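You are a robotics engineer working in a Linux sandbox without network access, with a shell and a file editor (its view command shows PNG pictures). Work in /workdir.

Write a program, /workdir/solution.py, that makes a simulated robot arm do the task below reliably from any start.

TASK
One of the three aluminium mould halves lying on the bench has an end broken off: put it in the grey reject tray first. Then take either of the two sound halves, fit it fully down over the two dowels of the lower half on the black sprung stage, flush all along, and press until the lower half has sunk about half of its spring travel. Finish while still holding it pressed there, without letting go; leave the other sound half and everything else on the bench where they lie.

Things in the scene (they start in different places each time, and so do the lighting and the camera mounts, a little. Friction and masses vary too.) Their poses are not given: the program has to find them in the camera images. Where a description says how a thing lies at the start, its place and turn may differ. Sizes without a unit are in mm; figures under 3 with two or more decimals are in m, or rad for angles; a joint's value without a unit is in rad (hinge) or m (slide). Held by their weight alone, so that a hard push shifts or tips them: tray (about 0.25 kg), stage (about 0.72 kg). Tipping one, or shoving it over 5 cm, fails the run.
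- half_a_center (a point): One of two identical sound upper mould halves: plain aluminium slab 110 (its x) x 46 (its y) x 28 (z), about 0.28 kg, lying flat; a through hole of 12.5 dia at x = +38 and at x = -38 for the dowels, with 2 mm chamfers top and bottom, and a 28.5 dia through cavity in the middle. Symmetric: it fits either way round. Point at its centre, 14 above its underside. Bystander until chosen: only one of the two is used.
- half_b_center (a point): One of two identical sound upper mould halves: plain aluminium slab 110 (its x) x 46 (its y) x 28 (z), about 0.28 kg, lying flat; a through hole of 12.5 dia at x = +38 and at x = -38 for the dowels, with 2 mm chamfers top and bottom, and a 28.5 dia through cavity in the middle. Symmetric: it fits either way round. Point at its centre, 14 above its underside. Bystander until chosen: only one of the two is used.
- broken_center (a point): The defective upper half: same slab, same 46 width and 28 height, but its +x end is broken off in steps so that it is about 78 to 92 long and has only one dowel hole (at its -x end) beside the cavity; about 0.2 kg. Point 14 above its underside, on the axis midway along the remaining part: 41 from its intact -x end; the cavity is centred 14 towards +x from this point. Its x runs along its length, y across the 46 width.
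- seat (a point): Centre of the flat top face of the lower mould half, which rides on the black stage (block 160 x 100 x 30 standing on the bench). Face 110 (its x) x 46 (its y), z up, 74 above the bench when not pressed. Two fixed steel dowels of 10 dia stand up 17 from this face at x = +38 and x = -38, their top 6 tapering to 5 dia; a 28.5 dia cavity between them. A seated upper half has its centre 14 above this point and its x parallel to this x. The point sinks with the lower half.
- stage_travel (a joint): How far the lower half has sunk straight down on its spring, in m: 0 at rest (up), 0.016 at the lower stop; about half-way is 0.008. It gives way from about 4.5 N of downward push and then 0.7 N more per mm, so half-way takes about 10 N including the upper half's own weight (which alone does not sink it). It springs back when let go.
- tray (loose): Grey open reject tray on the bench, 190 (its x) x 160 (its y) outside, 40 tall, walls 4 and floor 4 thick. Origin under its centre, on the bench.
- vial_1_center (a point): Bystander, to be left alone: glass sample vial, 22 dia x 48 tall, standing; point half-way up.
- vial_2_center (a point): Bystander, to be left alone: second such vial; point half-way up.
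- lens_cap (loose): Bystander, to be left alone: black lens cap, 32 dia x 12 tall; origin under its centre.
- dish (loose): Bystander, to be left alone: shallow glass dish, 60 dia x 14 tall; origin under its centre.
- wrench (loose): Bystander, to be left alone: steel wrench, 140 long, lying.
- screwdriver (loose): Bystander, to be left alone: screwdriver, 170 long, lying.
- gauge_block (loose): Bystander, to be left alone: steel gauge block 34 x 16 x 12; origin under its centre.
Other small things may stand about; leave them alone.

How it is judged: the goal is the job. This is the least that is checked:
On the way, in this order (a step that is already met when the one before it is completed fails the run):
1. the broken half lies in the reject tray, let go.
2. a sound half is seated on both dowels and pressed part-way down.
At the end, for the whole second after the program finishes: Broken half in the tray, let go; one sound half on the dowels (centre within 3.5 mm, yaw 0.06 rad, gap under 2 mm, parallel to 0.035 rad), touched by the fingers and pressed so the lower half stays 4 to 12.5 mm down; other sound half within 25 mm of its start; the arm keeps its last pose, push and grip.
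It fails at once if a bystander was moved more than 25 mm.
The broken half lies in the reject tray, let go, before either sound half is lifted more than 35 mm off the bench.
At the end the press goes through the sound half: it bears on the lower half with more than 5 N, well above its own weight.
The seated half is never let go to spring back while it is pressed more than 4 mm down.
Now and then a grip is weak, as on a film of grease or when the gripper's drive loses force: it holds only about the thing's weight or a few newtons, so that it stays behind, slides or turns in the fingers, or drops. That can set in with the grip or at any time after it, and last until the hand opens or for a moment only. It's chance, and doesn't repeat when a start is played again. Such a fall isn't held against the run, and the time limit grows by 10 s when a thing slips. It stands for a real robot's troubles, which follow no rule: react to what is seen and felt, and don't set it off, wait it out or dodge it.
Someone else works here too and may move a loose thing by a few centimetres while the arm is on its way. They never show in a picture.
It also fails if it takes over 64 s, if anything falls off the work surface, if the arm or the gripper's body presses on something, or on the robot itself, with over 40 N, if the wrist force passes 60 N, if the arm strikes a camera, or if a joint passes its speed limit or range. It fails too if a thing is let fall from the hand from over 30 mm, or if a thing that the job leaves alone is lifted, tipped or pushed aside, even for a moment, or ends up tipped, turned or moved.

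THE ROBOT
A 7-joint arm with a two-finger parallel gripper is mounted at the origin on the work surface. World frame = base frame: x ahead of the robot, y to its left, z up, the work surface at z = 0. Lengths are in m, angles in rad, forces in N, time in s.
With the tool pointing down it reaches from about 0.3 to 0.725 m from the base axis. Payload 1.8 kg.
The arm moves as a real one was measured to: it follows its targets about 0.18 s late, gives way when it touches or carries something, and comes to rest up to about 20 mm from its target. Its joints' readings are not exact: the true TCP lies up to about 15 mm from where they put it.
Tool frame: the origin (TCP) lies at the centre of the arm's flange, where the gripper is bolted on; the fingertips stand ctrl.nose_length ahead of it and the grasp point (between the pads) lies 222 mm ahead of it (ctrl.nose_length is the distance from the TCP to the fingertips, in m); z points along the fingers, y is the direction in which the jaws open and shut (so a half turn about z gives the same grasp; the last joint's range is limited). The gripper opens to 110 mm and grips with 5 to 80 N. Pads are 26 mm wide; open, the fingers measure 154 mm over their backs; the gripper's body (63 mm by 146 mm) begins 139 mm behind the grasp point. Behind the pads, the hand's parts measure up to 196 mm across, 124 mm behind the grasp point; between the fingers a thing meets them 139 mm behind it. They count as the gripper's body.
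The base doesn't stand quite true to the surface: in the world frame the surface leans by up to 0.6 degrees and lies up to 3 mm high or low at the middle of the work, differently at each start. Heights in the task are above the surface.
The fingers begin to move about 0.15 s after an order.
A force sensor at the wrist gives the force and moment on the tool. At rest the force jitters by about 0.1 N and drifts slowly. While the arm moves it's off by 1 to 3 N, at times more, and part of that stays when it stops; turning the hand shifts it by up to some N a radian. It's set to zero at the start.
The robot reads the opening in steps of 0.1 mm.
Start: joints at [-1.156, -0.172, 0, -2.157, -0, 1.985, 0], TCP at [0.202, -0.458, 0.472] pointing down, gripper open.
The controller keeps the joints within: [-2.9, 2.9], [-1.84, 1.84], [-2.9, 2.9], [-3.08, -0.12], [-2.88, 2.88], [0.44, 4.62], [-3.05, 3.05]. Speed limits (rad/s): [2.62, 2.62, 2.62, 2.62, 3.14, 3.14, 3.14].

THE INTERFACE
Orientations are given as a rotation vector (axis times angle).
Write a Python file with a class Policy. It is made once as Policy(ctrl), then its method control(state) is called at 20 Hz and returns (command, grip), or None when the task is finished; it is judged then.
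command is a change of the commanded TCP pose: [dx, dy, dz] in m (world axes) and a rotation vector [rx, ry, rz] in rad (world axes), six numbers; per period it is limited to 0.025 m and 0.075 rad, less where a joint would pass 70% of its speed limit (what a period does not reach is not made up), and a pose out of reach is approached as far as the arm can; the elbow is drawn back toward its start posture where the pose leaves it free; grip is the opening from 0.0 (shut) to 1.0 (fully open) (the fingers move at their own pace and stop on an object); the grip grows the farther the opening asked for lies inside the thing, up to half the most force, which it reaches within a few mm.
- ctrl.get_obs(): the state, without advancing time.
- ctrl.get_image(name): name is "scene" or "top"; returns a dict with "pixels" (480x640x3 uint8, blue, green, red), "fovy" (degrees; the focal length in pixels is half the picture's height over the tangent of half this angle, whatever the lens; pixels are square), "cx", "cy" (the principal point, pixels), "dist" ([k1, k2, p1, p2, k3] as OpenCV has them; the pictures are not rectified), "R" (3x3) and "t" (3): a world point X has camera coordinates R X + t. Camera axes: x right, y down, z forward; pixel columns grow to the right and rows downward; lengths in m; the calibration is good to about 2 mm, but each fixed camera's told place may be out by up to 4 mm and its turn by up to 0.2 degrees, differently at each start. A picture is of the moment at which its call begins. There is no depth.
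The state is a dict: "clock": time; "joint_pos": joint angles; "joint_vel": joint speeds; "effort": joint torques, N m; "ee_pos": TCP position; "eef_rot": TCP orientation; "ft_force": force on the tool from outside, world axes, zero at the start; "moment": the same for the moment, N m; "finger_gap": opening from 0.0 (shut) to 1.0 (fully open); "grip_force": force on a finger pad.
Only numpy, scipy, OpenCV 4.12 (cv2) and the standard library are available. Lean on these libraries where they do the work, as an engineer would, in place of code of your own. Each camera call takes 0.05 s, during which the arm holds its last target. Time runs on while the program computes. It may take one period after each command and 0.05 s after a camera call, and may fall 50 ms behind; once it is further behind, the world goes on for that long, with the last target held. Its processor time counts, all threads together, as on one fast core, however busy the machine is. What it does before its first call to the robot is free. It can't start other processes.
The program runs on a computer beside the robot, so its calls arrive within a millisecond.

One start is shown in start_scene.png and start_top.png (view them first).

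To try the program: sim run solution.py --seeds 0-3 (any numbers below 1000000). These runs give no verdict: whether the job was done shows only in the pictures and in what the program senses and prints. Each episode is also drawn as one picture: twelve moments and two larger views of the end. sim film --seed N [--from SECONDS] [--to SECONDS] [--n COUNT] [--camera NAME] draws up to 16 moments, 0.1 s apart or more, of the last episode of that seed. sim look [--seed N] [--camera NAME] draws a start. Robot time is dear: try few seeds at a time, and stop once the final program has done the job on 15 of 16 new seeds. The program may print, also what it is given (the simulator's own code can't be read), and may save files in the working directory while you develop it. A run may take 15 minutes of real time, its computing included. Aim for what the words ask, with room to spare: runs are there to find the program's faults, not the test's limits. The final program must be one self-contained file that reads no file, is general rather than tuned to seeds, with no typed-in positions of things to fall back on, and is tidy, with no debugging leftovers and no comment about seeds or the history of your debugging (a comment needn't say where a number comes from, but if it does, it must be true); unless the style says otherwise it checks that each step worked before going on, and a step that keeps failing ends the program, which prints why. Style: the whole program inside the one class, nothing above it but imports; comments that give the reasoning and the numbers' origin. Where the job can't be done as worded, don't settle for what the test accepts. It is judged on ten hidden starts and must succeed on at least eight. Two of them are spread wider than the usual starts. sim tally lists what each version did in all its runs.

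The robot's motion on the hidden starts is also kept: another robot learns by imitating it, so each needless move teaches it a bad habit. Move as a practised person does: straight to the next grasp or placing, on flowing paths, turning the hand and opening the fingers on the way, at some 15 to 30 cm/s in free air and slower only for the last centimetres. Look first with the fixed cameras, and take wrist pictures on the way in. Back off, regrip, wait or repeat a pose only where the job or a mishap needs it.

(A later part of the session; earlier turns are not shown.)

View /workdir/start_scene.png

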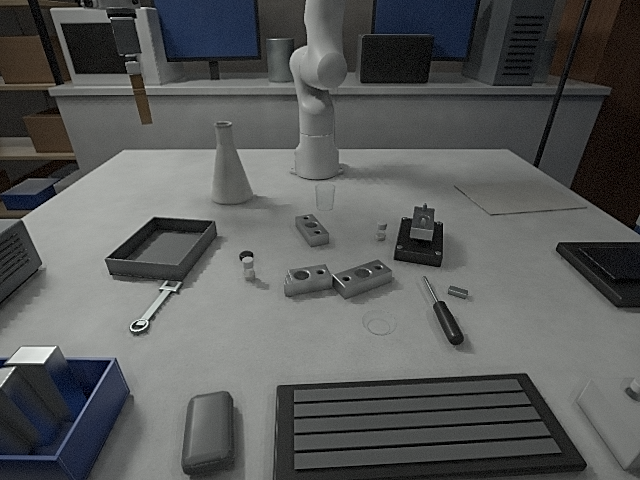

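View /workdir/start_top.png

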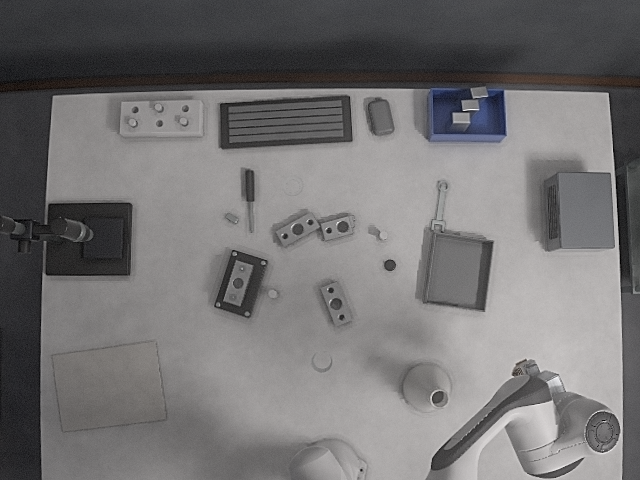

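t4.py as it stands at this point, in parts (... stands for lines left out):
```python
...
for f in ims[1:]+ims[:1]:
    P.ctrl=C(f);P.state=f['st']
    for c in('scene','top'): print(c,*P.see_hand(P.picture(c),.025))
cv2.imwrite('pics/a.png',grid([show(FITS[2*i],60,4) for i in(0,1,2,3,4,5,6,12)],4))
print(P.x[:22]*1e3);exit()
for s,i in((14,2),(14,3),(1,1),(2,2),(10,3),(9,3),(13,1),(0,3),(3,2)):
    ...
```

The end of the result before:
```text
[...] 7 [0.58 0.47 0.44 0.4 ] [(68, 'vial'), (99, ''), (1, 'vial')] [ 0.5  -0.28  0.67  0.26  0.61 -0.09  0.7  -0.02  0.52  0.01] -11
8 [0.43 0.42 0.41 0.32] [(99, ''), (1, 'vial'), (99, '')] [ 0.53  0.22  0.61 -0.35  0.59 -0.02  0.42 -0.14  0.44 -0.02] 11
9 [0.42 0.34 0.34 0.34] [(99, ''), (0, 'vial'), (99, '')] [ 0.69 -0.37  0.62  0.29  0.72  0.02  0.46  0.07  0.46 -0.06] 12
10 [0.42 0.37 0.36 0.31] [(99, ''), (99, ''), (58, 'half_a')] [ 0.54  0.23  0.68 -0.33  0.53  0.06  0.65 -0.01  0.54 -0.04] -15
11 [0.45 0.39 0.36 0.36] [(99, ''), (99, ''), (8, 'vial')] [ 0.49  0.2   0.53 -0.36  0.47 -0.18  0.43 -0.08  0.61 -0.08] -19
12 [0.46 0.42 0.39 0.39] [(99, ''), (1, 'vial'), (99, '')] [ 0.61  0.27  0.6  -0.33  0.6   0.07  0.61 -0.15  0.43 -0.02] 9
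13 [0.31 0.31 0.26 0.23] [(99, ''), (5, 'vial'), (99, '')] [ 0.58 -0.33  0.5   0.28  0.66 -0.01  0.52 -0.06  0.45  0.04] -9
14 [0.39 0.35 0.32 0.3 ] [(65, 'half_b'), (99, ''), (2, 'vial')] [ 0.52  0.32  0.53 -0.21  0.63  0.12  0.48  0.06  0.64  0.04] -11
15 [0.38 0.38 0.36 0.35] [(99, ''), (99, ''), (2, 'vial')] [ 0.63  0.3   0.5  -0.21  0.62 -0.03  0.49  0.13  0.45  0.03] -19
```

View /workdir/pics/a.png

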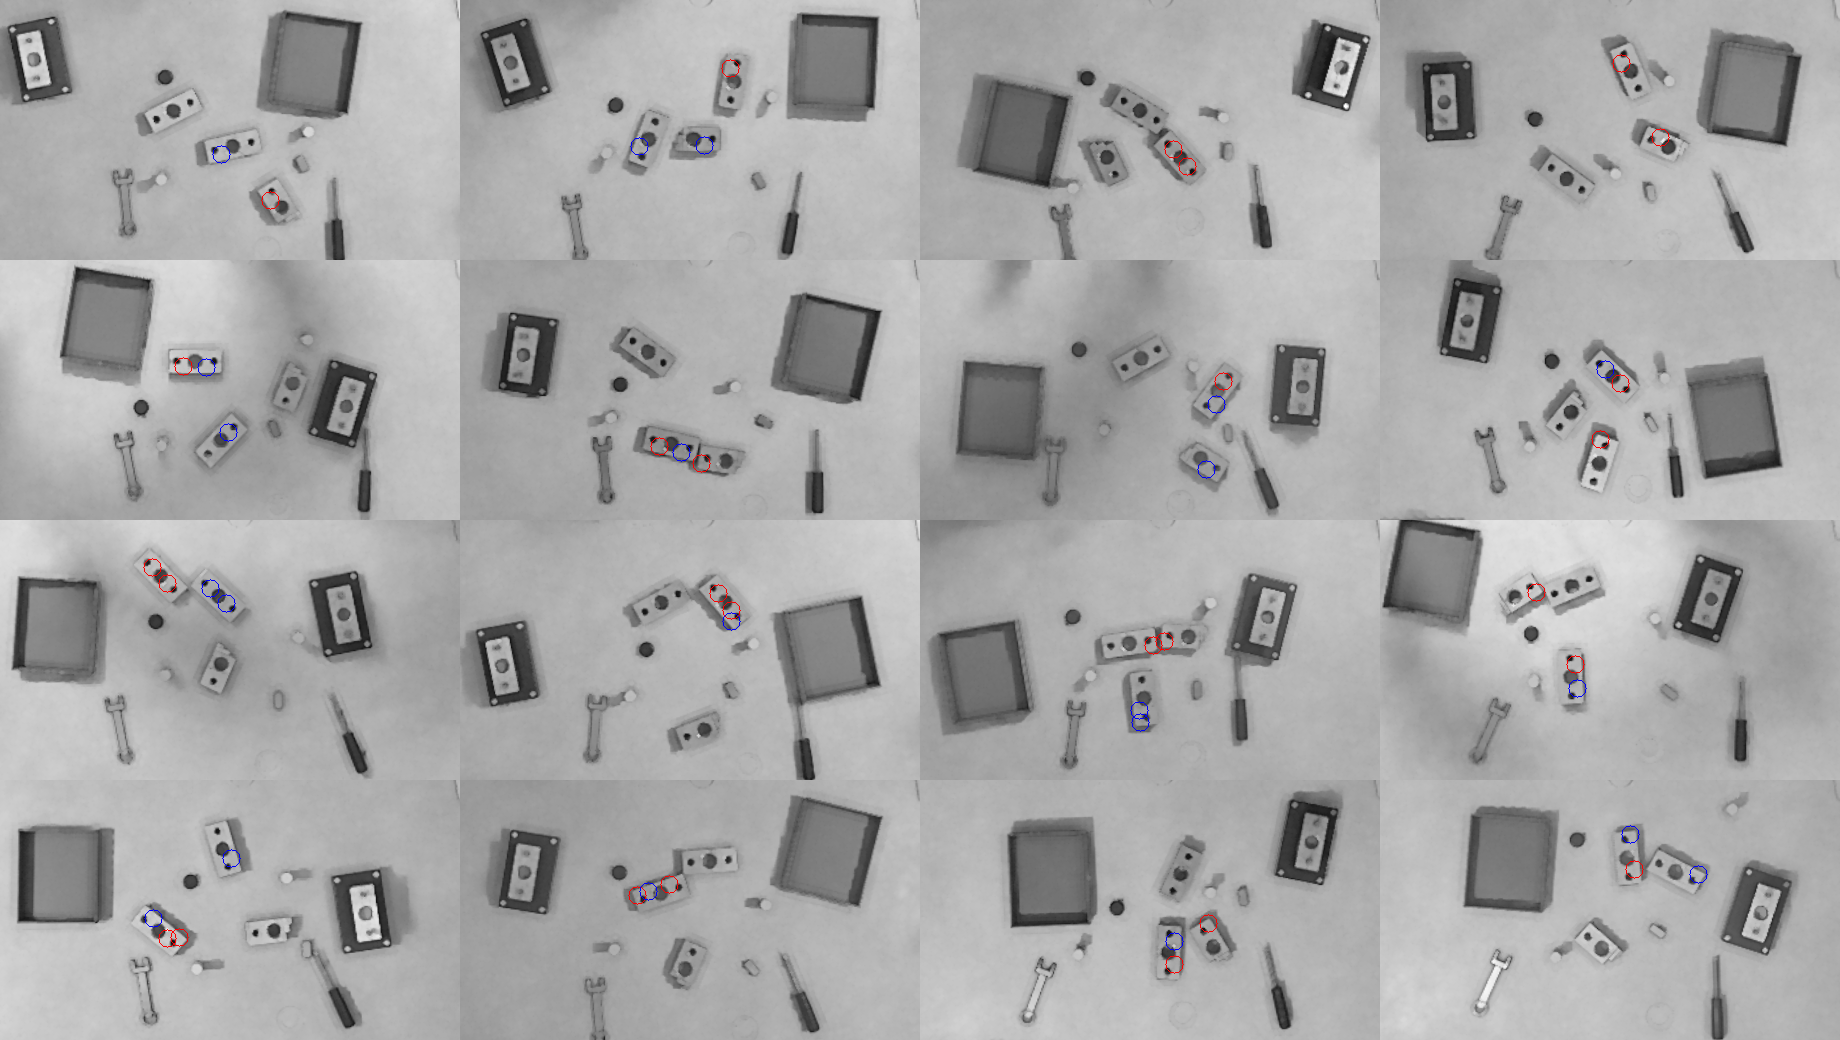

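```bash
cd /workdir; python3 - <<'E'
s=open('p_vis.py').read()
def rep(a,b,n=1):
    global s
    assert a in s,a
    s=s.replace(a,b)
rep('''if name == "hand" or name == self.held:
            if name != "hand":''','''if name in ("hand", "held"):
            if name == "held":''')
a=s.index("    def see_body");b=s.index("    def see_hand")
s=s[:a]+'''    def record_body(self, pic, name, motions, amounts):
        top = self.shapes[name].top
        # The tray's thin grey walls are hard to tell from their shadows.
        return self.record(pic, name, [[-0.05, 0, top], [0.05, 0, top]], motions, amounts, 1.5 if name == "tray" else 0.3)

    def loosen(self, name, sigma):
        slot = self.SLOT[name]
        self.cov[slot, slot] += np.diag(np.square(sigma))

    def see_body(self, pic, name, reach, swing):
        """Measure a thing that is known to be near its believed place, and note how clear it looks."""
        motions, amounts, self.clarity[pic.name, name] = self.match_body(pic, name, reach, swing)
        return self.record_body(pic, name, motions, amounts)

    def track(self, pic, name):
        """Look at a thing again, and search a few cm around if it has faded there. True if it is seen."""
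        usual = self.clarity[pic.name, name]
        motions, amounts, score = self.match_body(pic, name, 0.003, 0.03)
        if score < 0.8 * usual:
            _, far, far_score = self.match_body(pic, name, 0.05, 0.15)
            if far_score > max(1.2 * score, 0.6 * usual) and np.hypot(*far[:2]) > 0.005:
                print(f"{name} has moved by {1000 * np.hypot(*far[:2]):.0f} mm")
                self.forget(name, self.x[self.SLOT[name]] + far, [0.02, 0.02, 0.2])
                motions, amounts, score = self.match_body(pic, name, 0.003, 0.03)
        if score < 0.55 * usual:
            return False
        # The same view repeats the same error, so it must not count as fresh proof about the cameras.
        self.loosen(name, [0.0005, 0.0005, 0.005])
        self.record_body(pic, name, motions, amounts)
        return True

    def see_held(self, pic):
        """Measure how the half sits in the fingers. True if it is seen there."""
        pose = self.pose("held", pic.links)
        motions = [self.shift(pic.R[0]), self.shift(pic.R[1]), self.turn(pic.R[2], (pose @ [0, 0, 0.014, 1])[:3])]
        edges = self.body_edges(pic, "held")
        amounts, score = self.fit(pic, pic.grey, *edges, motions, [0.004, 0.004, 0.04])
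        self.loosen("held", [0.0002, 0, 0.0003, 0, 0.003, 0])
        surprise = self.record_body(pic, "held", motions, amounts)
        return amounts, score, surprise

'''+s[b:]
rep("""        motions = [self.shift(pic.R[0]), self.shift(pic.R[1])]
        if pic.name""","""        # Constant joint offsets are not the whole truth about the arm, so they may wander a little.
        self.loosen("joints", [0.0002] * 7)
        motions = [self.shift(pic.R[0]), self.shift(pic.R[1])]
        if pic.name""")
rep("""        links = self.links(self.ctrl.get_obs()["joint_pos"])
        gap = self.ctrl.get_obs()["finger_gap"] * 0.11
""","""        state = self.ctrl.get_obs()
        links, gap = self.links(state["joint_pos"]), state["finger_gap"] * self.JAW
""")
rep("""        pic.focal, pic.eye""","""        self.state = self.ctrl.get_obs()
        pic.focal, pic.eye""")
a=s.index("    def find_holes")
s=s[:a]+'''    @staticmethod
    def spots(view, disc, inner, outer):
        """How much darker a disc is than the ring round it on all four sides, unlike a shadow's edge."""
        gx, gy = np.mgrid[-11:12, -11:12] * 0.002
        radius = np.hypot(gx, gy)
        masks = [radius < disc] + [(radius > inner) & (radius < outer) & (d > radius * 0.7) for d in (gx, -gx, gy, -gy)]
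        means = [cv2.filter2D(view, -1, (mask / mask.sum()).astype(np.float32)) for mask in masks]
        return np.min(means[1:], axis=0) - means[0]

    def off_bodies(self, cells, names, margin):
        """Which cells lie clear of the named bodies."""
        clear = np.ones(cells.shape[:2], bool)
        for name in names:
            pose, (lo, hi) = self.pose(name), self.shapes[name].boxes[0]
            local = (cells - pose[:2, 3]) @ pose[:2, :2]
            clear &= ((local < np.subtract(lo[:2], margin)) | (local > np.add(hi[:2], margin))).any(2)
        return clear

    def find_halves(self, pic, known):
        """Halves by their holes: a dark cavity with a dark dowel hole 38 mm from it; the clearest first."""
        step = 0.002
        view, cells, allowed = self.plan_view(pic, self.HALF[2], step)
        cavity = self.spots(view, 0.012, 0.016, 0.022) * (allowed & self.off_bodies(cells, known, 0))
        hole = cv2.dilate(self.spots(view, 0.005, 0.009, 0.015), None)
        turns, found = np.radians(np.arange(0, 360, 5)), []
        for i, j in np.argwhere((cavity == cv2.dilate(cavity, np.ones((11, 11)))) & (cavity > 0.05)):
            circle = np.stack([j + self.HOLE_X / step * np.sin(turns), i + self.HOLE_X / step * np.cos(turns)], -1)
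            around = cv2.remap(hole, circle[None].astype(np.float32), None, cv2.INTER_LINEAR)[0]
            k = (around + np.roll(around, 1) + np.roll(around, -1)).argmax()
            found.append(SimpleNamespace(strength=min(cavity[i, j], around[k]), cavity=cells[i, j], yaw=turns[k] - np.pi,
                                         second_hole=around[k - len(turns) // 2] / max(around[k], 0.01)))
        return sorted(found, key=lambda half: -half.strength)

    def place_half(self, name, found):
        """Start a half's estimate from a find; the broken one's cavity is 14 mm off its centre."""
        centre = found.cavity - (name == "broken") * 0.014 * np.array([np.cos(found.yaw), np.sin(found.yaw)])
        self.forget(name, [*centre, found.yaw], [0.05, 0.05, 0.5])

    def find_vials(self, pic):
        """The vials' white caps, 48 mm up: the two brightest spots on the open bench."""
        view, cells, allowed = self.plan_view(pic, 0.048, 0.002)
        bright = self.spots(-view, 0.008, 0.013, 0.018) * (allowed & self.off_bodies(cells, self.placed, 0.01))
        peaks = (bright == cv2.dilate(bright, np.ones((15, 15)))) & (bright > 0.02)
        return cells[peaks][np.argsort(-bright[peaks])[:2]]

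'''
open('p_vis.py','w').write(s)
E
cat > p_ctl.py <<'E'
    # ------------------------------------------------------------------ moving the arm

    def coords(self, pose):
        """A hand pose as radius, bearing and height of the fingertips, then yaw and the two tilts.

        Moves are blended in these, so they curve round the base and the tall glassware beside it.
        """
        x, y, z, _ = pose @ [0, 0, self.nose, 1]
        yaw, *tilts = Rotation.from_matrix(pose[:3, :3] * [1, -1, -1]).as_euler("zyx")
        yaw = self.goal[3] + (yaw - self.goal[3] + np.pi) % (2 * np.pi) - np.pi
        return np.array([np.hypot(x, y), np.arctan2(y, x), z, yaw, *tilts])

    def hand_pose(self, coords):
        """The inverse of coords."""
        radius, bearing, z = coords[:3]
        pose = np.eye(4)
        pose[:3, :3] = Rotation.from_euler("zyx", coords[3:]).as_matrix() * [1, -1, -1]
        pose[:3, 3] = [radius * np.cos(bearing), radius * np.sin(bearing), z] - self.nose * pose[:3, 2]
        return pose

    @staticmethod
    def apart(a, b):
        """Horizontal distance between two sets of coords."""
        return np.hypot(a[0] - b[0], (a[1] - b[1]) * (a[0] + b[0]) / 2)

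    def here(self):
        return self.coords(self.pose("hand"))

    def planned(self):
        """Where the plan is now: the goal, less what is left of each stroke. Strokes overlap, so paths flow."""
        now = self.state["clock"]
        self.strokes = [stroke for stroke in self.strokes if now < stroke[0] + stroke[1]]
        return self.goal - sum(change * (1 + np.cos(np.pi * (now - start) / time)) / 2 for start, time, change in self.strokes)

    def steer(self, goal, axes, least=0.35):
        """Add a cosine-shaped stroke that takes the given axes to a new goal."""
        change = np.zeros(6)
        change[axes] = (goal - self.goal)[axes]
        length = np.hypot(self.apart(self.goal, self.goal + change), change[2])
        time = max(np.pi / 2 * max(length / self.SPEED, np.abs(change[3:]).max() / self.SPIN),
                   np.pi * np.sqrt(length / 2 / self.ACCEL), least)
        self.strokes.append((self.state["clock"], time, change))
        self.goal = self.goal + change

    def go_height(self, z, least=0.35):
        self.steer(np.full(6, z), [2], least)

    def stop_at_height(self, z):
        """Drop what is left of the vertical plan."""
        self.strokes = [(start, time, change * [1, 1, 0, 1, 1, 1]) for start, time, change in self.strokes]
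        self.goal[2] = z

    def servo(self):
        """The command that makes the true hand follow the plan.

        The seen error of the joint readings is eased in. Friction leaves the arm some mm off its
        target, so what remains after its lag is integrated away, except on axes held by a contact.
        """
        now, read = self.state["clock"], self.coords(self.links(self.state["joint_pos"])[-1])
        dt = min(now - self.history[-1][0], 0.15)
        self.misread += (self.here() - read - self.misread) * min(dt / 0.2, 1)
        wanted = self.planned() - self.misread
        self.history = self.history[-20:] + [(now, *wanted)]
        times, *columns = np.transpose(self.history)
        error = np.array([np.interp(now - self.LAG, times, column) for column in columns]) - read
        limit = np.array([0.005, 0.008, 0.005, 0.02, 0.015, 0.015])
        self.trim = np.clip(self.trim + self.free * 2.2 * dt * np.clip(error, -limit, limit), -5 * limit, 5 * limit)
        target = self.hand_pose(wanted + self.trim)
        move = target[:3, 3] - self.sent[:3, 3]
        turn = Rotation.from_matrix(target[:3, :3] @ self.sent[:3, :3].T).as_rotvec()
        # Stay within the limits per period, so that the sum of the commands is known exactly.
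        move, turn = move / max(1, np.linalg.norm(move) / 0.0249), turn / max(1, np.linalg.norm(turn) / 0.0749)
        self.sent[:3, 3] += move
        self.sent[:3, :3] = Rotation.from_rotvec(turn).as_matrix() @ self.sent[:3, :3]
        return np.r_[move, turn]

    def wait(self, seconds):
        end = self.state["clock"] + seconds
        while self.state["clock"] < end - 1e-3:
            yield

    def gap(self):
        return self.state["finger_gap"] * self.JAW

    def force(self):
        return np.array(self.state["ft_force"])

    # ------------------------------------------------------------------ aiming

    def height(self, name, above):
        """World z at a height over the bench where a thing lies."""
        return self.pose(name)[2, 3] + above

    def alike(self, yaw, bearing, near):
        """Of the yaws a half turn apart, the one closest to near that the last joint (+-3.05) allows."""
        options = yaw + np.pi * np.arange(-3, 4)
        options = options[np.abs(options - bearing) < 2.5]
        return options[np.abs(options - near).argmin()]

    def grasp_goal(self, name, near=None):
        """Hand coords for gripping a half across its width, square to the bench."""
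        pose = self.pose(name)
        goal = self.coords(pose @ self.offset(self.nose + self.TIP_HEIGHT, True))
        goal[3] = self.alike(goal[3], goal[1], self.goal[3] if near is None else near)
        return goal

    @staticmethod
    def offset(z, flipped=False):
        """A pose z above another, turned over about x if flipped."""
        pose = np.diag([1.0, -1, -1, 1]) if flipped else np.eye(4)
        pose[2, 3] = z
        return pose

    def put_goal(self, target):
        """Hand coords that bring the held half to a pose, or to the same turned end for end."""
        hand = np.linalg.inv(self.pose("held")) @ self.pose("hand")
        options = [self.coords(target @ np.diag([s, s, 1, 1]) @ hand) for s in (1, -1)]
        return min(options, key=lambda goal: abs(goal[3] - self.goal[3]) + 10 * (abs(goal[3] - goal[1]) > 2.5))

    def finger_room(self, name):
        """Free distance from a half's centre line to the nearest tall thing in the fingers' lane."""
        turns = np.linspace(0, 2 * np.pi, 16)
        points = [vial + 0.011 * np.c_[np.cos(turns), np.sin(turns)] for vial in self.vials]
        points += [self.to_world(other, [run[0] for run in self.shapes[other].runs], self.x)[:, :2]
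                   for other in self.placed if other != name]
        pose = self.pose(name)
        along, across = np.abs((np.vstack(points) - pose[:2, 3]) @ pose[:2, :2]).T
        return across[along < 0.018].min(initial=0.1)

    def look(self, name):
        """On the way, every so often: the hand, the thing it makes for, and the half it holds."""
        if self.state["clock"] < self.next_look:
            return
        self.looks += 1
        pic = self.picture("top" if self.looks % 3 == 0 else "scene")
        self.see_hand(pic, 0.022 if self.looks < 4 else 0.006)
        if pic.name == "scene":
            self.in_sight = self.track(pic, name)
            if self.holding:
                self.see_held(pic)
        self.state = self.ctrl.get_obs()
        self.next_look = self.state["clock"] + 0.2

    def travel(self, name, aim, cruise, hover):
        """Arc over to a thing at height cruise, following it by sight, and come down to hover over it.

        Ends as soon as the hand is lined up, while it is still coming down. False if the half is lost.
        """
        self.free[:] = 1
        self.go_height(cruise)
        # Vials are 48 mm tall; a stroke starts gently, so the hand is above them before it moves off.
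        while self.planned()[2] < min(cruise - 0.002, self.height(name, 0.048)):
            if self.lost():
                return False
            yield
        descending, deadline = False, self.state["clock"] + 9
        self.steer(aim(), self.LEVEL)
        while self.state["clock"] < deadline:
            if self.lost():
                return False
            if self.here()[2] < 0.19:
                self.look(name)
            goal, here = aim(), self.here()
            self.steer(goal, self.LEVEL)
            if not descending and self.apart(self.planned(), goal) < 0.03:
                descending = True
                self.go_height(goal[2] + hover, 0.6)
            if (descending and self.in_sight and self.apart(here, goal) < 0.006 and abs(here[3] - goal[3]) < 0.05
                    and here[2] < goal[2] + hover + 0.02):
                return True
            yield
        raise RuntimeError(f"could not line up over the {name}")

    def lost(self):
        """Whether the fingers have shut past the width of the half they should hold."""
        return self.holding is not None and self.gap() < self.HALF[1] - 0.006

    # ------------------------------------------------------------------ the steps of the job

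    def survey(self):
        """Find everything in the top view, then in the scene view, which ties the two cameras together."""
        top, scene = self.picture("top", 2), self.picture("scene", 2)
        # A black block with a bright slab on it; a plain grey rectangle.
        for name, height, patches in (("stage", 0.04, [(0.16, 0.1, 0), (0.11, 0.046, 1)]), ("tray", 0.03, [(0.19, 0.16, 0)])):
            likeness, pose = self.find_pattern(top, height, patches, self.placed)
            if likeness < 0.35:
                raise RuntimeError(f"the {name} is not in sight")
            self.forget(name, pose, [0.05, 0.05, 0.5])
            self.placed.append(name)
        halves = self.find_halves(top, ["stage"])[:3]
        if len(halves) < 3:
            raise RuntimeError("fewer than three halves are in sight")
        # The broken half is the one that lacks its second dowel hole.
        for name, found in zip(self.HALVES, sorted(halves, key=lambda half: half.second_hole)):
            self.place_half(name, found)
            self.placed.append(name)
        for name in self.placed:
            self.see_body(top, name, 0.012, 0.15)
        # The cameras may disagree by 2 cm, but most of that is settled by the first thing seen.
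        for name in ("stage", *self.HALVES, "tray"):
            self.see_body(scene, name, 0.022 if name == "stage" else 0.008, 0.03)
        self.vials = self.find_vials(top)
        self.see_hand(top, 0.022)
        self.state = self.ctrl.get_obs()

    def pick(self, name):
        """Go to a half and grip it. False if the fingers met something on the way down, or hold nothing."""
        # 8 mm play a side, less where a finger (20 mm thick at a vial's height) would come too near a neighbour.
        self.opening = np.clip(2 * (self.finger_room(name) - 0.024), 0.056, 0.062)
        aim = lambda: self.grasp_goal(name)
        yield from self.travel(name, aim, self.height(name, self.cruise(name)), 0.055)
        self.go_height(aim()[2], 0.8)
        rest, deadline = self.force()[2], self.state["clock"] + 2.5
        while self.state["clock"] < deadline:
            if self.here()[2] > aim()[2] + 0.035:
                self.look(name)
            goal, here = aim(), self.here()
            blocked = self.force()[2] - rest > 6
            if blocked and here[2] < goal[2] + 0.006:
                self.stop_at_height(here[2] + 0.003)
                break
            if blocked or self.apart(goal, self.goal) > 0.006:
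                self.stop_at_height(here[2])
                return False
            self.steer(goal, self.LEVEL)
            if here[2] < goal[2] + 0.003:
                break
            yield
        # Asking for well under the half's width gives the full grip force.
        self.opening = 0.030
        yield from self.wait(0.2)
        self.free[:] = 0
        deadline = self.state["clock"] + 0.8
        while self.state["grip_force"] < 25 and self.state["clock"] < deadline:
            yield
        if abs(self.gap() - self.HALF[1]) > 0.005:
            yield from self.release()
            return False
        self.take_hold(name)
        return True

    def cruise(self, name):
        """Fingertip height for the way to a thing: over the vials, and over the dowels if it passes near them."""
        way = np.linspace(self.goal[:2], self.coords(self.pose(name) @ self.offset(0, True))[:2], 20)
        way = way[:, :1] * np.c_[np.cos(way[:, 1]), np.sin(way[:, 1])]
        near_stage = np.linalg.norm(way - self.pose("stage")[:2, 3], axis=1).min() < 0.13
        return 0.12 if near_stage else 0.08

    def take_hold(self, name):
        """The pads centre and square the half; along and up it stays as it lay on the bench."""
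        hand, half = self.pose("hand"), self.pose(name)
        facing = np.sign(hand[:3, 0] @ half[:3, 0])
        self.in_hand = self.offset(self.nose + self.TIP_HEIGHT, True) @ np.diag([facing, facing, 1, 1])
        self.shapes["held"] = self.shapes[name]
        self.forget("held", 0, [0.02, 0.0004, 0.02, 0.003, 0.1, 0.003])
        ends = [[-0.05, 0, 0], [0.05, 0, 0]]
        self.update(lambda x: (self.to_world("held", ends, x) - self.to_world(name, ends, x)) @ half[:3, [0, 2]], 0.0005)
        self.placed = [other for other in self.placed if other != name] + ["held"]
        self.holding = name

    def release(self):
        self.opening, self.holding = 0.062, None
        self.placed = [name for name in self.placed if name != "held"]
        deadline = self.state["clock"] + 0.8
        while self.gap() < 0.054 and self.state["clock"] < deadline:
            yield

    def lower(self, speed, floor, push):
        """Go down steadily until pushed back by push newtons or below height floor. True on contact."""
        rest, then = self.force()[2], self.state["clock"]
        while self.here()[2] > floor and not self.lost():
            if self.force()[2] - rest > push:
                self.stop_at_height(self.here()[2])
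                return True
            self.goal[2] -= speed * (self.state["clock"] - then)
            then = self.state["clock"]
            yield
        return False

    def discard(self, next_name):
        """Carry the broken half to the middle of the tray and let go of it on the floor."""
        # Any yaw fits in the tray, so the hand turns half-way to its next grasp.
        turn = (self.grasp_goal(next_name)[3] - self.goal[3]) / 2
        yaw = Rotation.from_matrix(self.pose("held")[:3, :3]).as_euler("zyx")[0] + turn

        def aim():
            target = self.pose("tray") @ self.offset(self.TRAY_FLOOR)
            target[:3, :3] = target[:3, :3] @ Rotation.from_euler("z", yaw - self.x[self.SLOT["tray"]][2]).as_matrix()
            return self.put_goal(target)

        if not (yield from self.travel("tray", aim, self.height("tray", self.cruise("tray")), 0.045)):
            return False
        floor = aim()[2]
        self.go_height(floor + 0.008, 0.5)
        yield from self.wait(0.4)
        touched = yield from self.lower(0.025, floor - 0.006, 2.5)
        if self.lost():
            return False
        print("tray touch", touched, self.here()[2] - floor)
        yield from self.release()
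        return True

    def choose(self):
        """The sound half with room for the fingers, and then the shorter way and smaller turn."""
        def cost(name):
            goal, tray, stage = self.grasp_goal(name), self.grasp_goal("tray"), self.grasp_goal("stage")
            turn = abs(goal[3] - self.goal[3]) / 2 + abs(self.grasp_goal("stage", goal[3])[3] - goal[3])
            return (self.apart(tray, goal) + self.apart(goal, stage) + 0.1 * turn
                    + 30 * max(0.068 - self.finger_room(name), 0))
        return min(self.HALVES[1:], key=cost)

    def seat_goal(self):
        return self.put_goal(self.pose("stage") @ self.offset(self.SEAT_Z))

    def fit_and_press(self):
        if not (yield from self.travel("stage", self.seat_goal, self.height("stage", 0.122), self.DOWEL + 0.008)):
            return False
        deadline = self.state["clock"] + 2
        while self.state["clock"] < deadline:
            self.look("stage")
            goal, here = self.seat_goal(), self.here()
            self.steer(goal, self.LEVEL)
            if self.apart(here, goal) < 0.0012 and np.abs(here - goal)[3:].max() < 0.012 and not any(abs(c[2]) > 0 for _, _, c in self.strokes):
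                break
            yield
        rest, then = self.force(), self.state["clock"]
        while self.force()[2] - rest[2] < 9.5 and self.here()[2] > goal[2] - 0.012:
            if self.force()[2] - rest[2] > 2:
                self.free[:] = 0
            self.goal[2] -= (0.03 if self.free[0] else 0.012) * (self.state["clock"] - then)
            then = self.state["clock"]
            print("ins %.2f" % then, np.round((self.here() - goal) * 1e3, 1), np.round(self.force() - rest, 1), round((self.goal[2] - goal[2]) * 1e3, 1))
            yield
        for _ in range(15):
            print("hold", np.round((self.here() - goal) * 1e3, 1), np.round(self.force() - rest, 1))
            yield
        self.picture("scene")
        return True

    def job(self):
        self.survey()
        if not (yield from self.pick("broken")):
            raise RuntimeError("pick failed")
        name = self.choose()
        if not (yield from self.discard(name)):
            raise RuntimeError("discard failed")
        if not (yield from self.pick(name)):
            raise RuntimeError("pick failed")
        if not (yield from self.fit_and_press()):
            raise RuntimeError("fit failed")

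    def __init__(self, ctrl):
        cv2.setNumThreads(1)
        self.ctrl, self.nose = ctrl, ctrl.nose_length
        self.shapes, self.placed, self.clarity, self.vials = self.make_shapes(), [], {}, []
        self.start_estimate()
        self.holding, self.in_hand, self.in_sight, self.looks, self.next_look = None, np.eye(4), False, 0, 0
        self.goal, self.strokes, self.opening = np.zeros(6), [], self.JAW
        self.misread, self.trim, self.free = np.zeros(6), np.zeros(6), np.ones(6)
        self.state = self.sent = self.history = None
        self.steps = self.job()

    def control(self, state):
        self.state = state
        if self.sent is None:
            self.sent = self.links(state["joint_pos"])[-1]
            self.goal = self.coords(self.sent)
            self.history = [(state["clock"], *self.goal)]
        try:
            next(self.steps)
        except StopIteration:
            return None
        except RuntimeError as reason:
            print(f"Giving up: {reason}")
            return None
        return self.servo(), self.opening / self.JAW
E
python3 - <<'E'
s=open('/workdir/p_vis.py').read()
s=s.replace('''
    # Layout of the one''','''
    JAW, TIP_HEIGHT = 0.110, 0.005
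    SPEED, ACCEL, SPIN, LAG = 0.30, 1.0, 1.0, 0.25
    LEVEL = [0, 1, 3, 4, 5]

    # Layout of the one''')
open('/workdir/p_vis.py','w').write(s)
E
cat > dbg_tail.py <<'E'


import pickle as _pk, time as _tm
np.set_printoptions(precision=1, suppress=True, linewidth=200)
_Base = Policy
class Policy(_Base):
    def __init__(s, ctrl):
        s.L = {'ticks': [], 'fits': [], 'ev': [], 'pics': []}
        super().__init__(ctrl)
    def ev(s, *a):
        s.L['ev'].append('%.2f ' % s.state['clock'] + ' '.join(('%.2f' % v) if isinstance(v, float) else str(v) for v in a))
    def picture(s, c, frames=1):
        st = s.ctrl.get_obs()
        p = super().picture(c, frames); p.idx = len(s.L['pics'])
        s.L['pics'].append(dict(name=c, st=st, px=p.pixels, x=s.x, cov=s.cov.copy(), in_hand=s.in_hand, holding=s.holding, placed=list(s.placed), cam={k: getattr(p, k) for k in ('R', 't', 'fovy', 'cx', 'cy', 'dist')}))
        return p
    def fit(s, pic, signal, runs, signs, trust, seen, motions, spans):
        a, sc = super().fit(pic, signal, runs, signs, trust, seen, motions, spans)
        r2 = runs + sum(f(runs) * k for f, k in zip(motions, a))
        s.L['fits'].append([pic.idx, s.project(pic, (r2[:, 1:] + r2[:, :-1]) / 2, s.x)[seen], sc, None]); s._f = (a, sc)
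        return a, sc
    def record(s, pic, name, *a):
        r = super().record(pic, name, *a); s.L['fits'][-1][3] = name
        s.ev('see', pic.idx, pic.name, name, s._f[0] * 1e3, 'score', s._f[1], '/', float(s.clarity.get((pic.name, name), 0)), 'surp', float(r), (s.x[22:28] * 1e3) if name == 'held' else '')
        return r
    def control(s, st):
        t = _tm.process_time()
        try: r = super().control(st)
        except Exception:
            import traceback; print(traceback.format_exc()); r = None
        s.L['ticks'].append(dict(st=s.state, t0=st['clock'], here=s.here(), plan=s.planned(), goal=s.goal.copy(), trim=s.trim.copy(), mis=s.misread.copy(), op=s.opening, cpu=_tm.process_time() - t))
        if r is None:
            s.L['x'] = s.x
            s.picture('scene')
            for p in s.L['pics']: p['px'] = (p['px'] ** (1 / 1.5) * 128 + .5).astype(np.uint8)
            n = '%08d' % int(abs(s.L['pics'][0]['cam']['t'][0] * 1e10) % 1e8)
            _pk.dump(s.L, open('/workdir/data/r%s.pkl' % n, 'wb')); print('FILE', n)
        return r
E
cat > go.sh <<'E'
#!/bin/bash
cd /workdir; cat p_head.py p_vis.py p_ctl.py > solution.py; cat solution.py dbg_tail.py > dbg.py
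sim run dbg.py --seeds $1 > run.log; awk '/^seed [0-9]*:/{s=$2; sub(":","",s)} /FILE/{print "mv data/r"$2".pkl data/run"s".pkl"}' run.log | sh; grep -v FILE run.log
E
cat > an.py <<'E'
import pickle,sys,numpy as np,cv2
np.set_printoptions(precision=1,suppress=True,linewidth=220)
L=pickle.load(open(f'data/run{sys.argv[1]}.pkl','rb'));m=sys.argv[2]
a,b=(float(sys.argv[3]),float(sys.argv[4])) if len(sys.argv)>4 else (0,99)
if 'e' in m: print('\n'.join(e for e in L['ev'] if a<=float(e.split()[0])<=b));print(L['x'][:22]*1e3)
if 't' in m:
  for k in L['ticks'][::2 if 'h' in m else 1]:
    s=k['st']
    if a<=s['clock']<=b:print('%.2f'%s['clock'],k['here'][:4]*1e3,'g-h',(k['goal']-k['here'])*1e3,'trim',k['trim']*1e3,'F',s['ft_force'],'gap %.1f %.0f cpu %.0f'%(s['finger_gap']*110,s['grip_force'],k['cpu']*1e3))
def show(f,r=48,k=4):
    i,U,s,n=f; u0=np.round((U.min(0)+U.max(0))/2).astype(int)-r
    M=np.array([[k,0,-k*u0[0]+(k-1)/2],[0,k,-k*u0[1]+(k-1)/2]],float)
    im=cv2.convertScaleAbs(cv2.warpAffine(L['pics'][i]['px'],M,(2*r*k,2*r*k),flags=cv2.INTER_CUBIC),alpha=1.4)
    for u in U: cv2.circle(im,tuple(np.round(M@[*u,1]).astype(int)),1,(0,0,255),-1)
    cv2.putText(im,'%.2f %s %.2f'%(L['pics'][i]['st']['clock'],n,s),(3,15),0,.5,(0,255,0),1);return im
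if 'p' in m:
    names=sys.argv[5].split(',')
    F=[show(f) for f in L['fits'] if str(f[3]) in names and a<=L['pics'][f[0]]['st']['clock']<=b and len(f[1])][-20:]
    F+=[F[0]*0]*(-len(F)%5);cv2.imwrite('pics/a.png',np.vstack([np.hstack(F[i:i+5]) for i in range(0,len(F),5)]))
E
chmod +x go.sh; ./go.sh 2; python3 an.py 2 e
```

```text
seed 2: ran (20.52 s, 0.52 s of it while the program computed)
  peaks (forces smoothed over 0.04 s; joint_speed as a share of its limit): {'wrist_N': 8.57, 'joint_speed': 0.44}; upsets: ['broken was moved 19 mm at 2.7 s']
  printed:
    broken has moved by 19 mm
    tray touch True 0.0003195391307181661
    ins 15.44 [-0.7 -0.  24.8 -6.7 -5.8  2.7] [0. 0. 0.] 25.5
    ins 15.49 [ 0.   0.  24.9 -7.  -6.   3.2] [-0.5 -0.1  0.4] 24.0
    ins 15.54 [ 0.7 -0.  24.9 -7.3 -6.3  3.6] [-0.7 -0.1 -0.4] 22.5
    ins 15.59 [ 1.2  0.1 24.9 -7.6 -6.4  3.9] [-0.5 -0.1  0.1] 21.0
    ins 15.64 [ 1.6  0.  24.7 -7.8 -6.3  3.9] [-0.4 -0.1  0.3] 19.5
    ins 15.69 [ 1.7  0.1 24.2 -7.9 -5.8  3.5] [-0.2  0.2  0.2] 18.0
    ins 15.74 [ 1.5  0.1 23.4 -8.  -4.8  2.6] [-0.2  0.1  0.3] 16.5
    ins 15.79 [ 1.1  0.2 22.4 -7.9 -3.4  1.4] [-0.7  0.   0.4] 15.0
    ins 15.84 [ 0.5  0.3 21.1 -7.9 -1.7 -0.2] [-0.5 -0.   0.1] 13.5
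    ins 15.89 [-0.   0.4 19.8 -7.9  0.1 -1.6] [-0.   0.1  0.1] 12.0
    ins 15.94 [-0.5  0.4 18.3 -8.   1.9 -3.2] [0.4 0.3 0.2] 10.5
    ins 15.99 [-0.8  0.5 16.9 -8.   3.3 -4.3] [-0.6 -0.8 -0.1] 9.0
    ins 16.04 [-0.8  0.4 15.4 -8.1  4.1 -4.9] [-0.5 -0.6  0. ] 7.5
    ins 16.09 [-0.6  0.6 14.  -8.1  4.4 -5. ] [-0.6  0.5  0. ] 6.0
    ins 16.14 [-0.3  0.5 12.5 -8.3  4.4 -4.9] [-1.  -0.1 -0.3] 4.5
    ins 16.19 [ 0.2  0.5 11.1 -8.3  4.2 -4.6] [-0.  -0.1 -0.4] 3.0
    ins 16.24 [ 0.8  0.5  9.7 -8.4  3.8 -4.1] [ 0.  -0.6 -0. ] 1.5
    ins 16.29 [ 1.1  1.3  8.3 -8.9  4.4 -3.4] [-0.6 -0.1 -0.3] -0.0
    ins 16.34 [ 1.2  2.   6.9 -8.8  5.2 -3.5] [-0.7 -0.7  0.4] -1.5
    ins 16.39 [ 1.2  2.5  5.5 -8.4  5.7 -3.9] [-1.  -1.1 -0. ] -3.0
    ins 16.44 [ 1.3  2.5  4.1 -8.4  6.3 -4.4] [-1.1 -0.5 -0.5] -4.5
    ins 16.49 [ 1.2  2.5  2.6 -8.5  6.9 -5. ] [-1.1 -1.5 -0.3] -6.0
    ins 16.54 [ 1.2  2.4  1.1 -8.7  7.4 -5.4] [-1.7 -1.5  0.1] -7.5
    ins 16.59 [ 1.2  2.3 -0.4 -8.8  7.4 -5.5] [-1.3 -1.   0.3] -9.0
    ins 16.64 [ 1.1  2.4 -1.9 -8.8  7.3 -5.3] [-2.9 -1.7  4.2] -9.6
    ins 16.69 [ 1.2  2.4 -2.6 -8.8  6.5 -4.9] [-3.5 -2.1  4.6] -10.2
    ins 16.74 [ 1.2  2.4 -2.9 -8.8  5.8 -4.7] [-3.2 -2.2  5.1] -10.8
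    ins 16.79 [ 1.2  2.4 -3.  -8.6  5.3 -4.7] [-3.1 -2.2  4.8] -11.4
    ins 16.84 [ 1.2  2.4 -3.2 -8.5  5.  -4.7] [-3.3 -2.2  4.9] -12.0
    ins 16.89 [ 1.2  2.4 -3.3 -8.6  4.7 -4.5] [-3.4 -2.4  5.3] -12.6
    ins 16.94 [ 1.2  2.3 -3.5 -8.8  4.4 -4.5] [-3.2 -2.   5.6] -13.2
    ins 16.99 [ 1.2  2.3 -3.7 -8.8  4.  -4.3] [-3.  -2.3  5.4] -13.8
    ins 17.04 [ 1.2  2.4 -4.  -8.9  3.8 -4.2] [-3.1 -2.2  5.5] -14.4
    ins 17.09 [ 1.2  2.3 -4.1 -8.9  3.4 -3.9] [-3.2 -2.   5.7] -15.0
    ins 17.14 [ 1.2  2.3 -4.4 -8.9  3.1 -3.7] [-3.1 -1.9  5.7] -15.6
    ins 17.19 [ 1.2  2.3 -4.6 -8.9  2.9 -3.4] [-3.5 -2.3  6. ] -16.2
    ins 17.24 [ 1.2  2.3 -4.8 -8.9  2.6 -3.2] [-3.4 -2.   6.1] -16.8
    ins 17.29 [ 1.2  2.4 -5.  -8.9  2.3 -2.8] [-3.2 -1.9  6.1] -17.4
    ins 17.34 [ 1.2  2.4 -5.2 -8.9  2.  -2.6] [-3.3 -1.7  6.5] -18.0
    ins 17.39 [ 1.2  2.3 -5.5 -9.   1.7 -2.3] [-3.3 -1.9  6.6] -18.6
    ins 17.44 [ 1.2  2.3 -5.7 -9.   1.4 -2.1] [-3.5 -2.2  6.1] -19.2
    ins 17.49 [ 1.2  2.3 -5.9 -8.9  1.1 -1.8] [-3.2 -2.3  6.5] -19.8
    ins 17.54 [ 1.2  2.2 -6.1 -9.   0.9 -1.5] [-3.1 -2.   6.9] -20.4
    ins 17.59 [ 1.2  2.2 -6.3 -9.   0.6 -1.3] [-2.8 -2.2  6.9] -21.0
    ins 17.64 [ 1.2  2.3 -6.5 -8.9  0.3 -1. ] [-3.5 -2.3  7.3] -21.6
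    ins 17.69 [ 1.2  2.3 -6.7 -8.9  0.1 -0.7] [-3.3 -2.3  7.3] -22.2
    ins 17.74 [ 1.1  2.3 -7.  -8.9 -0.2 -0.5] [-3.2 -2.6  7.4] -22.8
    ins 17.79 [ 1.2  2.3 -7.2 -8.9 -0.5 -0.2] [-3.5 -2.4  7.7] -23.4
    ins 17.84 [ 1.2  2.3 -7.4 -9.  -0.8  0.1] [-3.3 -1.9  8. ] -24.0
    ins 17.89 [ 1.2  2.3 -7.5 -8.9 -1.1  0.4] [-3.4 -2.1  7.7] -24.6
    ins 17.94 [ 1.2  2.2 -7.8 -9.  -1.4  0.6] [-3.4 -2.3  8.1] -25.2
    ins 17.99 [ 1.2  2.2 -8.  -9.  -1.7  0.9] [-3.6 -2.3  8.4] -25.8
    ins 18.04 [ 1.2  2.2 -8.2 -9.  -1.9  1.1] [-3.7 -2.7  8.5] -26.4
    ins 18.09 [ 1.2  2.2 -8.5 -9.1 -2.1  1.3] [-3.1 -2.3  8.6] -27.0
    ins 18.14 [ 1.1  2.2 -8.8 -9.  -2.1  1.4] [-3.3 -2.1  8.9] -27.6
    ins 18.19 [ 1.2  2.3 -9.  -9.  -2.4  1.7] [-2.9 -2.5  9.2] -28.2
    hold [ 1.2  2.2 -9.3 -9.  -2.5  1.7] [-2.9 -1.9  9.6]
    hold [ 1.1  2.2 -9.6 -8.9 -2.5  1.8] [-3.3 -2.2  9.7]
    hold [ 1.2  2.3 -9.9 -9.  -2.6  1.9] [-3.  -2.3  9.5]
    hold [  1.1   2.2 -10.1  -9.   -2.6   1.9] [-3.6 -2.1  9.7]
    hold [  1.2   2.2 -10.3  -9.1  -2.6   2. ] [-3.4 -2.2 10.2]
    hold [  1.2   2.1 -10.3  -9.1  -2.6   2. ] [-3.7 -2.3 10.1]
    hold [  1.1   2.2 -10.3  -9.   -2.6   1.9] [-3.7 -2.3 10.1]
    hold [  1.2   2.2 -10.3  -9.   -2.7   2. ] [-3.6 -2.2 10.1]
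    hold [  1.2   2.3 -10.3  -9.   -2.6   2. ] [-3.5 -2.  10.1]
    hold [  1.2   2.2 -10.3  -9.   -2.6   2. ] [-3.6 -2.3 10.1]
    hold [  1.2   2.3 -10.3  -8.9  -2.6   2. ] [-3.5 -2.  10.2]
    hold [  1.1   2.2 -10.3  -9.   -2.5   2. ] [-3.7 -2.2 10.3]
    hold [  1.2   2.2 -10.3  -9.   -2.6   2. ] [-3.4 -2.2  9.9]
    hold [  1.1   2.2 -10.3  -9.   -2.5   2. ] [-3.7 -2.1 10.3]
    hold [  1.1   2.2 -10.3  -8.9  -2.5   2. ] [-3.5 -2.1 10.1]
seed 2 drawn, picture: /workdir/pics/film_18_2.png
1 run
0.20 see 0 top stage [-2.3 -1.7 60.7] score 1.42 / 1.42 surp 0.13 
0.20 see 0 top tray [  0.    4.1 -47.6] score 1.07 / 1.07 surp 0.12 
0.20 see 0 top broken [ 0.9  0.9 10.5] score 0.92 / 0.92 surp 0.03 
0.20 see 0 top half_a [ -0.3   1.7 -14.8] score 1.04 / 1.04 surp 0.05 
0.20 see 0 top half_b [ 0.6  1.2 30.5] score 1.02 / 1.02 surp 0.07 
0.20 see 1 scene stage [-9.9  1.2  0. ] score 1.23 / 1.23 surp 1.17 
0.20 see 1 scene broken [5.3 2.9 7.3] score 0.87 / 0.87 surp 2.14 
0.20 see 1 scene half_a [2.2 0.9 8.8] score 0.92 / 0.92 surp 1.88 
0.20 see 1 scene half_b [-0.8 -0.5 -7.1] score 0.80 / 0.80 surp 0.99 
0.20 see 1 scene tray [ 0.8  4.7 -5.9] score 1.35 / 1.35 surp 1.20 
0.20 see 0 top hand [-0.6 -3.4] score 1.92 / 0.00 surp 0.54 
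1.17 see 2 scene hand [ 6.4 21.9  0. ] score 1.15 / 0.00 surp 4.63 
1.17 see 2 scene broken [  0.7   0.5 -15.8] score 0.94 / 0.87 surp 1.54 
1.42 see 3 scene hand [ -4.6 -14.5   8.7] score 1.06 / 0.00 surp 13.74 
1.42 see 3 scene broken [ 0.4  0.2 -8.1] score 0.95 / 0.87 surp 0.82 
1.67 see 4 top hand [ 1.7 -2.4] score 1.81 / 0.00 surp 2.35 
1.92 see 5 scene hand [-1.2 -8.1 21.8] score 1.20 / 0.00 surp 7.32 
1.92 see 5 scene broken [ 0.   0.2 -8.1] score 0.94 / 0.87 surp 0.74 
2.22 see 6 scene hand [-0.3 -9.8 26.4] score 1.56 / 0.00 surp 8.68 
2.22 see 6 scene broken [ 0.   0.2 -8.1] score 0.95 / 0.87 surp 0.74 
2.47 see 7 top hand [-2.2 -1.2] score 1.78 / 0.00 surp 1.86 
2.72 see 8 scene hand [ 0.6 -6.7 31.6] score 1.36 / 0.00 surp 5.73 
2.72 see 8 scene broken [ 0.   0.  -8.1] score 0.91 / 0.87 surp 0.69 
2.97 see 9 scene hand [ 1.3 -5.3  8.5] score 1.56 / 0.00 surp 6.72 
2.97 see 9 scene broken [0. 0. 0.] score 0.88 / 0.87 surp 0.00 
3.34 see 10 top hand [-0.8 -2.1] score 1.80 / 0.00 surp 2.05 
3.59 see 11 scene hand [ 3.5 -4.7 -2.8] score 1.52 / 0.00 surp 5.92 
3.59 see 11 scene broken [ 0.  -0.2  7.9] score 0.88 / 0.87 surp 0.65 
3.84 see 12 scene hand [ 1.1 -0.4 12. ] score 1.57 / 0.00 surp 1.91 
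3.84 see 12 scene broken [0. 0. 0.] score 0.89 / 0.87 surp 0.00 
4.09 see 13 top hand [ 0.  -1.3] score 1.86 / 0.00 surp 1.27 
5.19 see 14 scene hand [ 1.2  1.1 14.3] score 1.51 / 0.00 surp 2.40 
5.19 see 14 scene tray [-0.7  1.4  0. ] score 1.24 / 1.35 surp 0.55 
5.19 see 14 scene held [-2.   0.7  9.3] score 0.87 / 0.00 surp 2.44 [ 5.1  0.5  3.2 -0.4  0.7 -0.2]
5.44 see 15 scene hand [ 0.9  1.4 11.1] score 1.63 / 0.00 surp 2.71 
5.44 see 15 scene tray [-0.4  0.9  2.9] score 1.22 / 1.35 surp 0.38 
5.44 see 15 scene held [-1.2  0.  -9.1] score 0.86 / 0.00 surp 2.34 [ 6.3  0.7  3.1 -0.5  0.2 -0.2]
5.69 see 16 top hand [-2.1 -0.9] score 1.85 / 0.00 surp 2.44 
5.94 see 17 scene hand [ 1.  -1.1 11.6] score 1.25 / 0.00 surp 2.37 
5.94 see 17 scene tray [-1.1  0.   3. ] score 1.32 / 1.35 surp 0.28 
5.94 see 17 scene held [ -0.2  -0.5 -26.1] score 1.11 / 0.00 surp 1.99 [ 6.4  0.8  3.2 -0.6  4.5 -0.2]
6.19 see 18 scene hand [-0.2 -1.5 12.4] score 1.31 / 0.00 surp 2.54 
6.19 see 18 scene tray [ 0.   0.3 -3.2] score 1.41 / 1.35 surp 0.11 
6.19 see 18 scene held [-0.7 -1.6  0. ] score 1.18 / 0.00 surp 2.71 [ 6.2  0.7  3.9 -0.5  5.7 -0.2]
6.44 see 19 top hand [ 0.4 -0.2] score 1.94 / 0.00 surp 0.57 
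6.69 see 20 scene hand [ 0.  -0.5  9.5] score 1.25 / 0.00 surp 1.06 
6.69 see 20 scene tray [0.4 0.  0. ] score 1.38 / 1.35 surp 0.10 
6.69 see 20 scene held [-0.3 -0.5 -9.4] score 1.12 / 0.00 surp 1.14 [ 6.4  0.7  4.  -0.5  6.7 -0.1]
6.94 see 21 scene hand [ 0.  -1.3  9.6] score 1.25 / 0.00 surp 2.14 
6.94 see 21 scene tray [0. 0. 0.] score 1.39 / 1.35 surp 0.00 
6.94 see 21 scene held [ 0.5  0.3 18.2] score 1.11 / 0.00 surp 1.75 [ 6.1  0.6  3.8 -0.5  4.8 -0.2]
7.19 see 22 top hand [-0.2 -0.4] score 1.95 / 0.00 surp 0.57 
8.69 see 23 scene hand [-0.2 -0.5 17.5] score 1.07 / 0.00 surp 1.74 
8.69 see 23 scene half_b [ 0.4  0.  -7.1] score 0.84 / 0.80 surp 0.63 
8.94 see 24 scene hand [-0.2  1.1 17.1] score 1.13 / 0.00 surp 2.51 
8.94 see 24 scene half_b [0. 0. 0.] score 0.85 / 0.80 surp 0.00 
9.19 see 25 top hand [0.2 0. ] score 1.93 / 0.00 surp 0.26 
9.44 see 26 scene hand [-0.4  0.2 11.6] score 1.25 / 0.00 surp 1.45 
9.44 see 26 scene half_b [ 0.  -0.2  0. ] score 0.86 / 0.80 surp 0.33 
9.69 see 27 scene hand [0.  0.4 8.5] score 1.34 / 0.00 surp 1.07 
9.69 see 27 scene half_b [0. 0. 0.] score 0.87 / 0.80 surp 0.00 
9.94 see 28 top hand [ 0.2 -0.9] score 1.83 / 0.00 surp 1.07 
10.19 see 29 scene hand [1.6 0.2 2.9] score 1.54 / 0.00 surp 2.18 
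10.19 see 29 scene half_b [0. 0. 0.] score 0.90 / 0.80 surp 0.00 
10.44 see 30 scene hand [1.6 0.6 5.6] score 1.67 / 0.00 surp 2.51 
10.44 see 30 scene half_b [0. 0. 0.] score 0.92 / 0.80 surp 0.00 
10.69 see 31 top hand [-0.4 -0.7] score 1.78 / 0.00 surp 0.89 
10.94 see 32 scene hand [1.2 0.  5.7] score 1.65 / 0.00 surp 1.73 
10.94 see 32 scene half_b [0. 0. 0.] score 0.95 / 0.80 surp 0.00 
12.04 see 33 scene hand [0.9 0.3 6.1] score 1.47 / 0.00 surp 1.39 
12.04 see 33 scene stage [-1.4  1.1 -4.6] score 1.20 / 1.23 surp 1.21 
12.04 see 33 scene held [ -0.5   0.7 -26.9] score 0.85 / 0.00 surp 2.25 [-2.9  0.2  4.2 -0.1 11.   1.1]
12.29 see 34 top hand [0.5 0. ] score 1.75 / 0.00 surp 0.52 
12.54 see 35 scene hand [ 0.   1.5 11.2] score 1.58 / 0.00 surp 2.70 
12.54 see 35 scene stage [-0.5  0.3  0. ] score 1.19 / 1.23 surp 0.37 
12.54 see 35 scene held [-0.4  0.6 16.2] score 0.95 / 0.00 surp 1.60 [-3.   0.2  4.  -0.2  7.   0.7]
12.79 see 36 scene hand [0.2 0.9 8.2] score 1.46 / 0.00 surp 1.72 
12.79 see 36 scene stage [-0.5  0.3  0. ] score 1.19 / 1.23 surp 0.38 
12.79 see 36 scene held [-0.2 -0.2  6.8] score 1.03 / 0.00 surp 0.67 [-3.   0.2  4.3 -0.2  6.5  0.5]
13.04 see 37 top hand [ 0.2 -0.6] score 1.68 / 0.00 surp 0.74 
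13.29 see 38 scene hand [0.9 0.6 5.7] score 1.61 / 0.00 surp 1.55 
13.29 see 38 scene stage [-0.9  0.  13. ] score 1.26 / 1.23 surp 1.25 
13.29 see 38 scene held [0.9 0.2 8.2] score 1.13 / 0.00 surp 1.73 [-2.8  0.   4.3 -0.   4.8  0.3]
13.54 see 39 scene hand [1.  0.2 6. ] score 1.71 / 0.00 surp 1.51 
13.54 see 39 scene stage [-0.5  0.   4.4] score 1.25 / 1.23 surp 0.51 
13.54 see 39 scene held [  0.   -0.7 -17. ] score 1.01 / 0.00 surp 1.53 [-2.7  0.1  4.7 -0.1  5.6  0.7]
13.79 see 40 top hand [-0.7 -0.2] score 1.53 / 0.00 surp 0.73 
14.04 see 41 scene hand [ 1.6 -1.1  6.5] score 1.70 / 0.00 surp 2.42 
14.04 see 41 scene stage [ 0.5  0.3 -9.2] score 1.24 / 1.23 surp 0.94 
14.04 see 41 scene held [ 0.8 -0.5  8.6] score 0.85 / 0.00 surp 1.55 [-2.5  0.1  4.7 -0.1  6.4  0.5]
14.29 see 42 scene hand [ 0.8 -0.3  6.6] score 1.68 / 0.00 surp 1.08 
14.29 see 42 scene stage [0. 0. 0.] score 1.26 / 1.23 surp 0.00 
14.29 see 42 scene held [ 0.  -0.3  8.6] score 0.86 / 0.00 surp 0.67 [-2.5  0.1  4.8 -0.1  7.2  0.3]
14.54 see 43 top hand [-0.4  0.4] score 1.66 / 0.00 surp 0.64 
14.79 see 44 scene hand [ 0.8 -1.3  6.6] score 1.68 / 0.00 surp 1.98 
14.79 see 44 scene stage [0. 0. 0.] score 1.24 / 1.23 surp 0.00 
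14.79 see 44 scene held [-0.3  0.3 16.6] score 0.95 / 0.00 surp 1.04 [-2.6  0.2  4.5 -0.1  8.4  0. ]
15.04 see 45 scene hand [ 0.5 -0.5  6.6] score 1.69 / 0.00 surp 1.01 
15.04 see 45 scene stage [0. 0. 0.] score 1.25 / 1.23 surp 0.00 
15.04 see 45 scene held [0.  0.  8.6] score 1.03 / 0.00 surp 0.53 [-2.7  0.2  4.4 -0.1  9.  -0.1]
15.29 see 46 top hand [0.2 0.2] score 1.69 / 0.00 surp 0.38 
[-0.2  7.3  8.4  0.3 21.9  4.9 -2.1  1.9 -2.4  0.5  2.5 -0.9 -3.3 -8.8  3.  -4.6  0.9 -1.4  4.8  4.4 -8.2  7.5]
```

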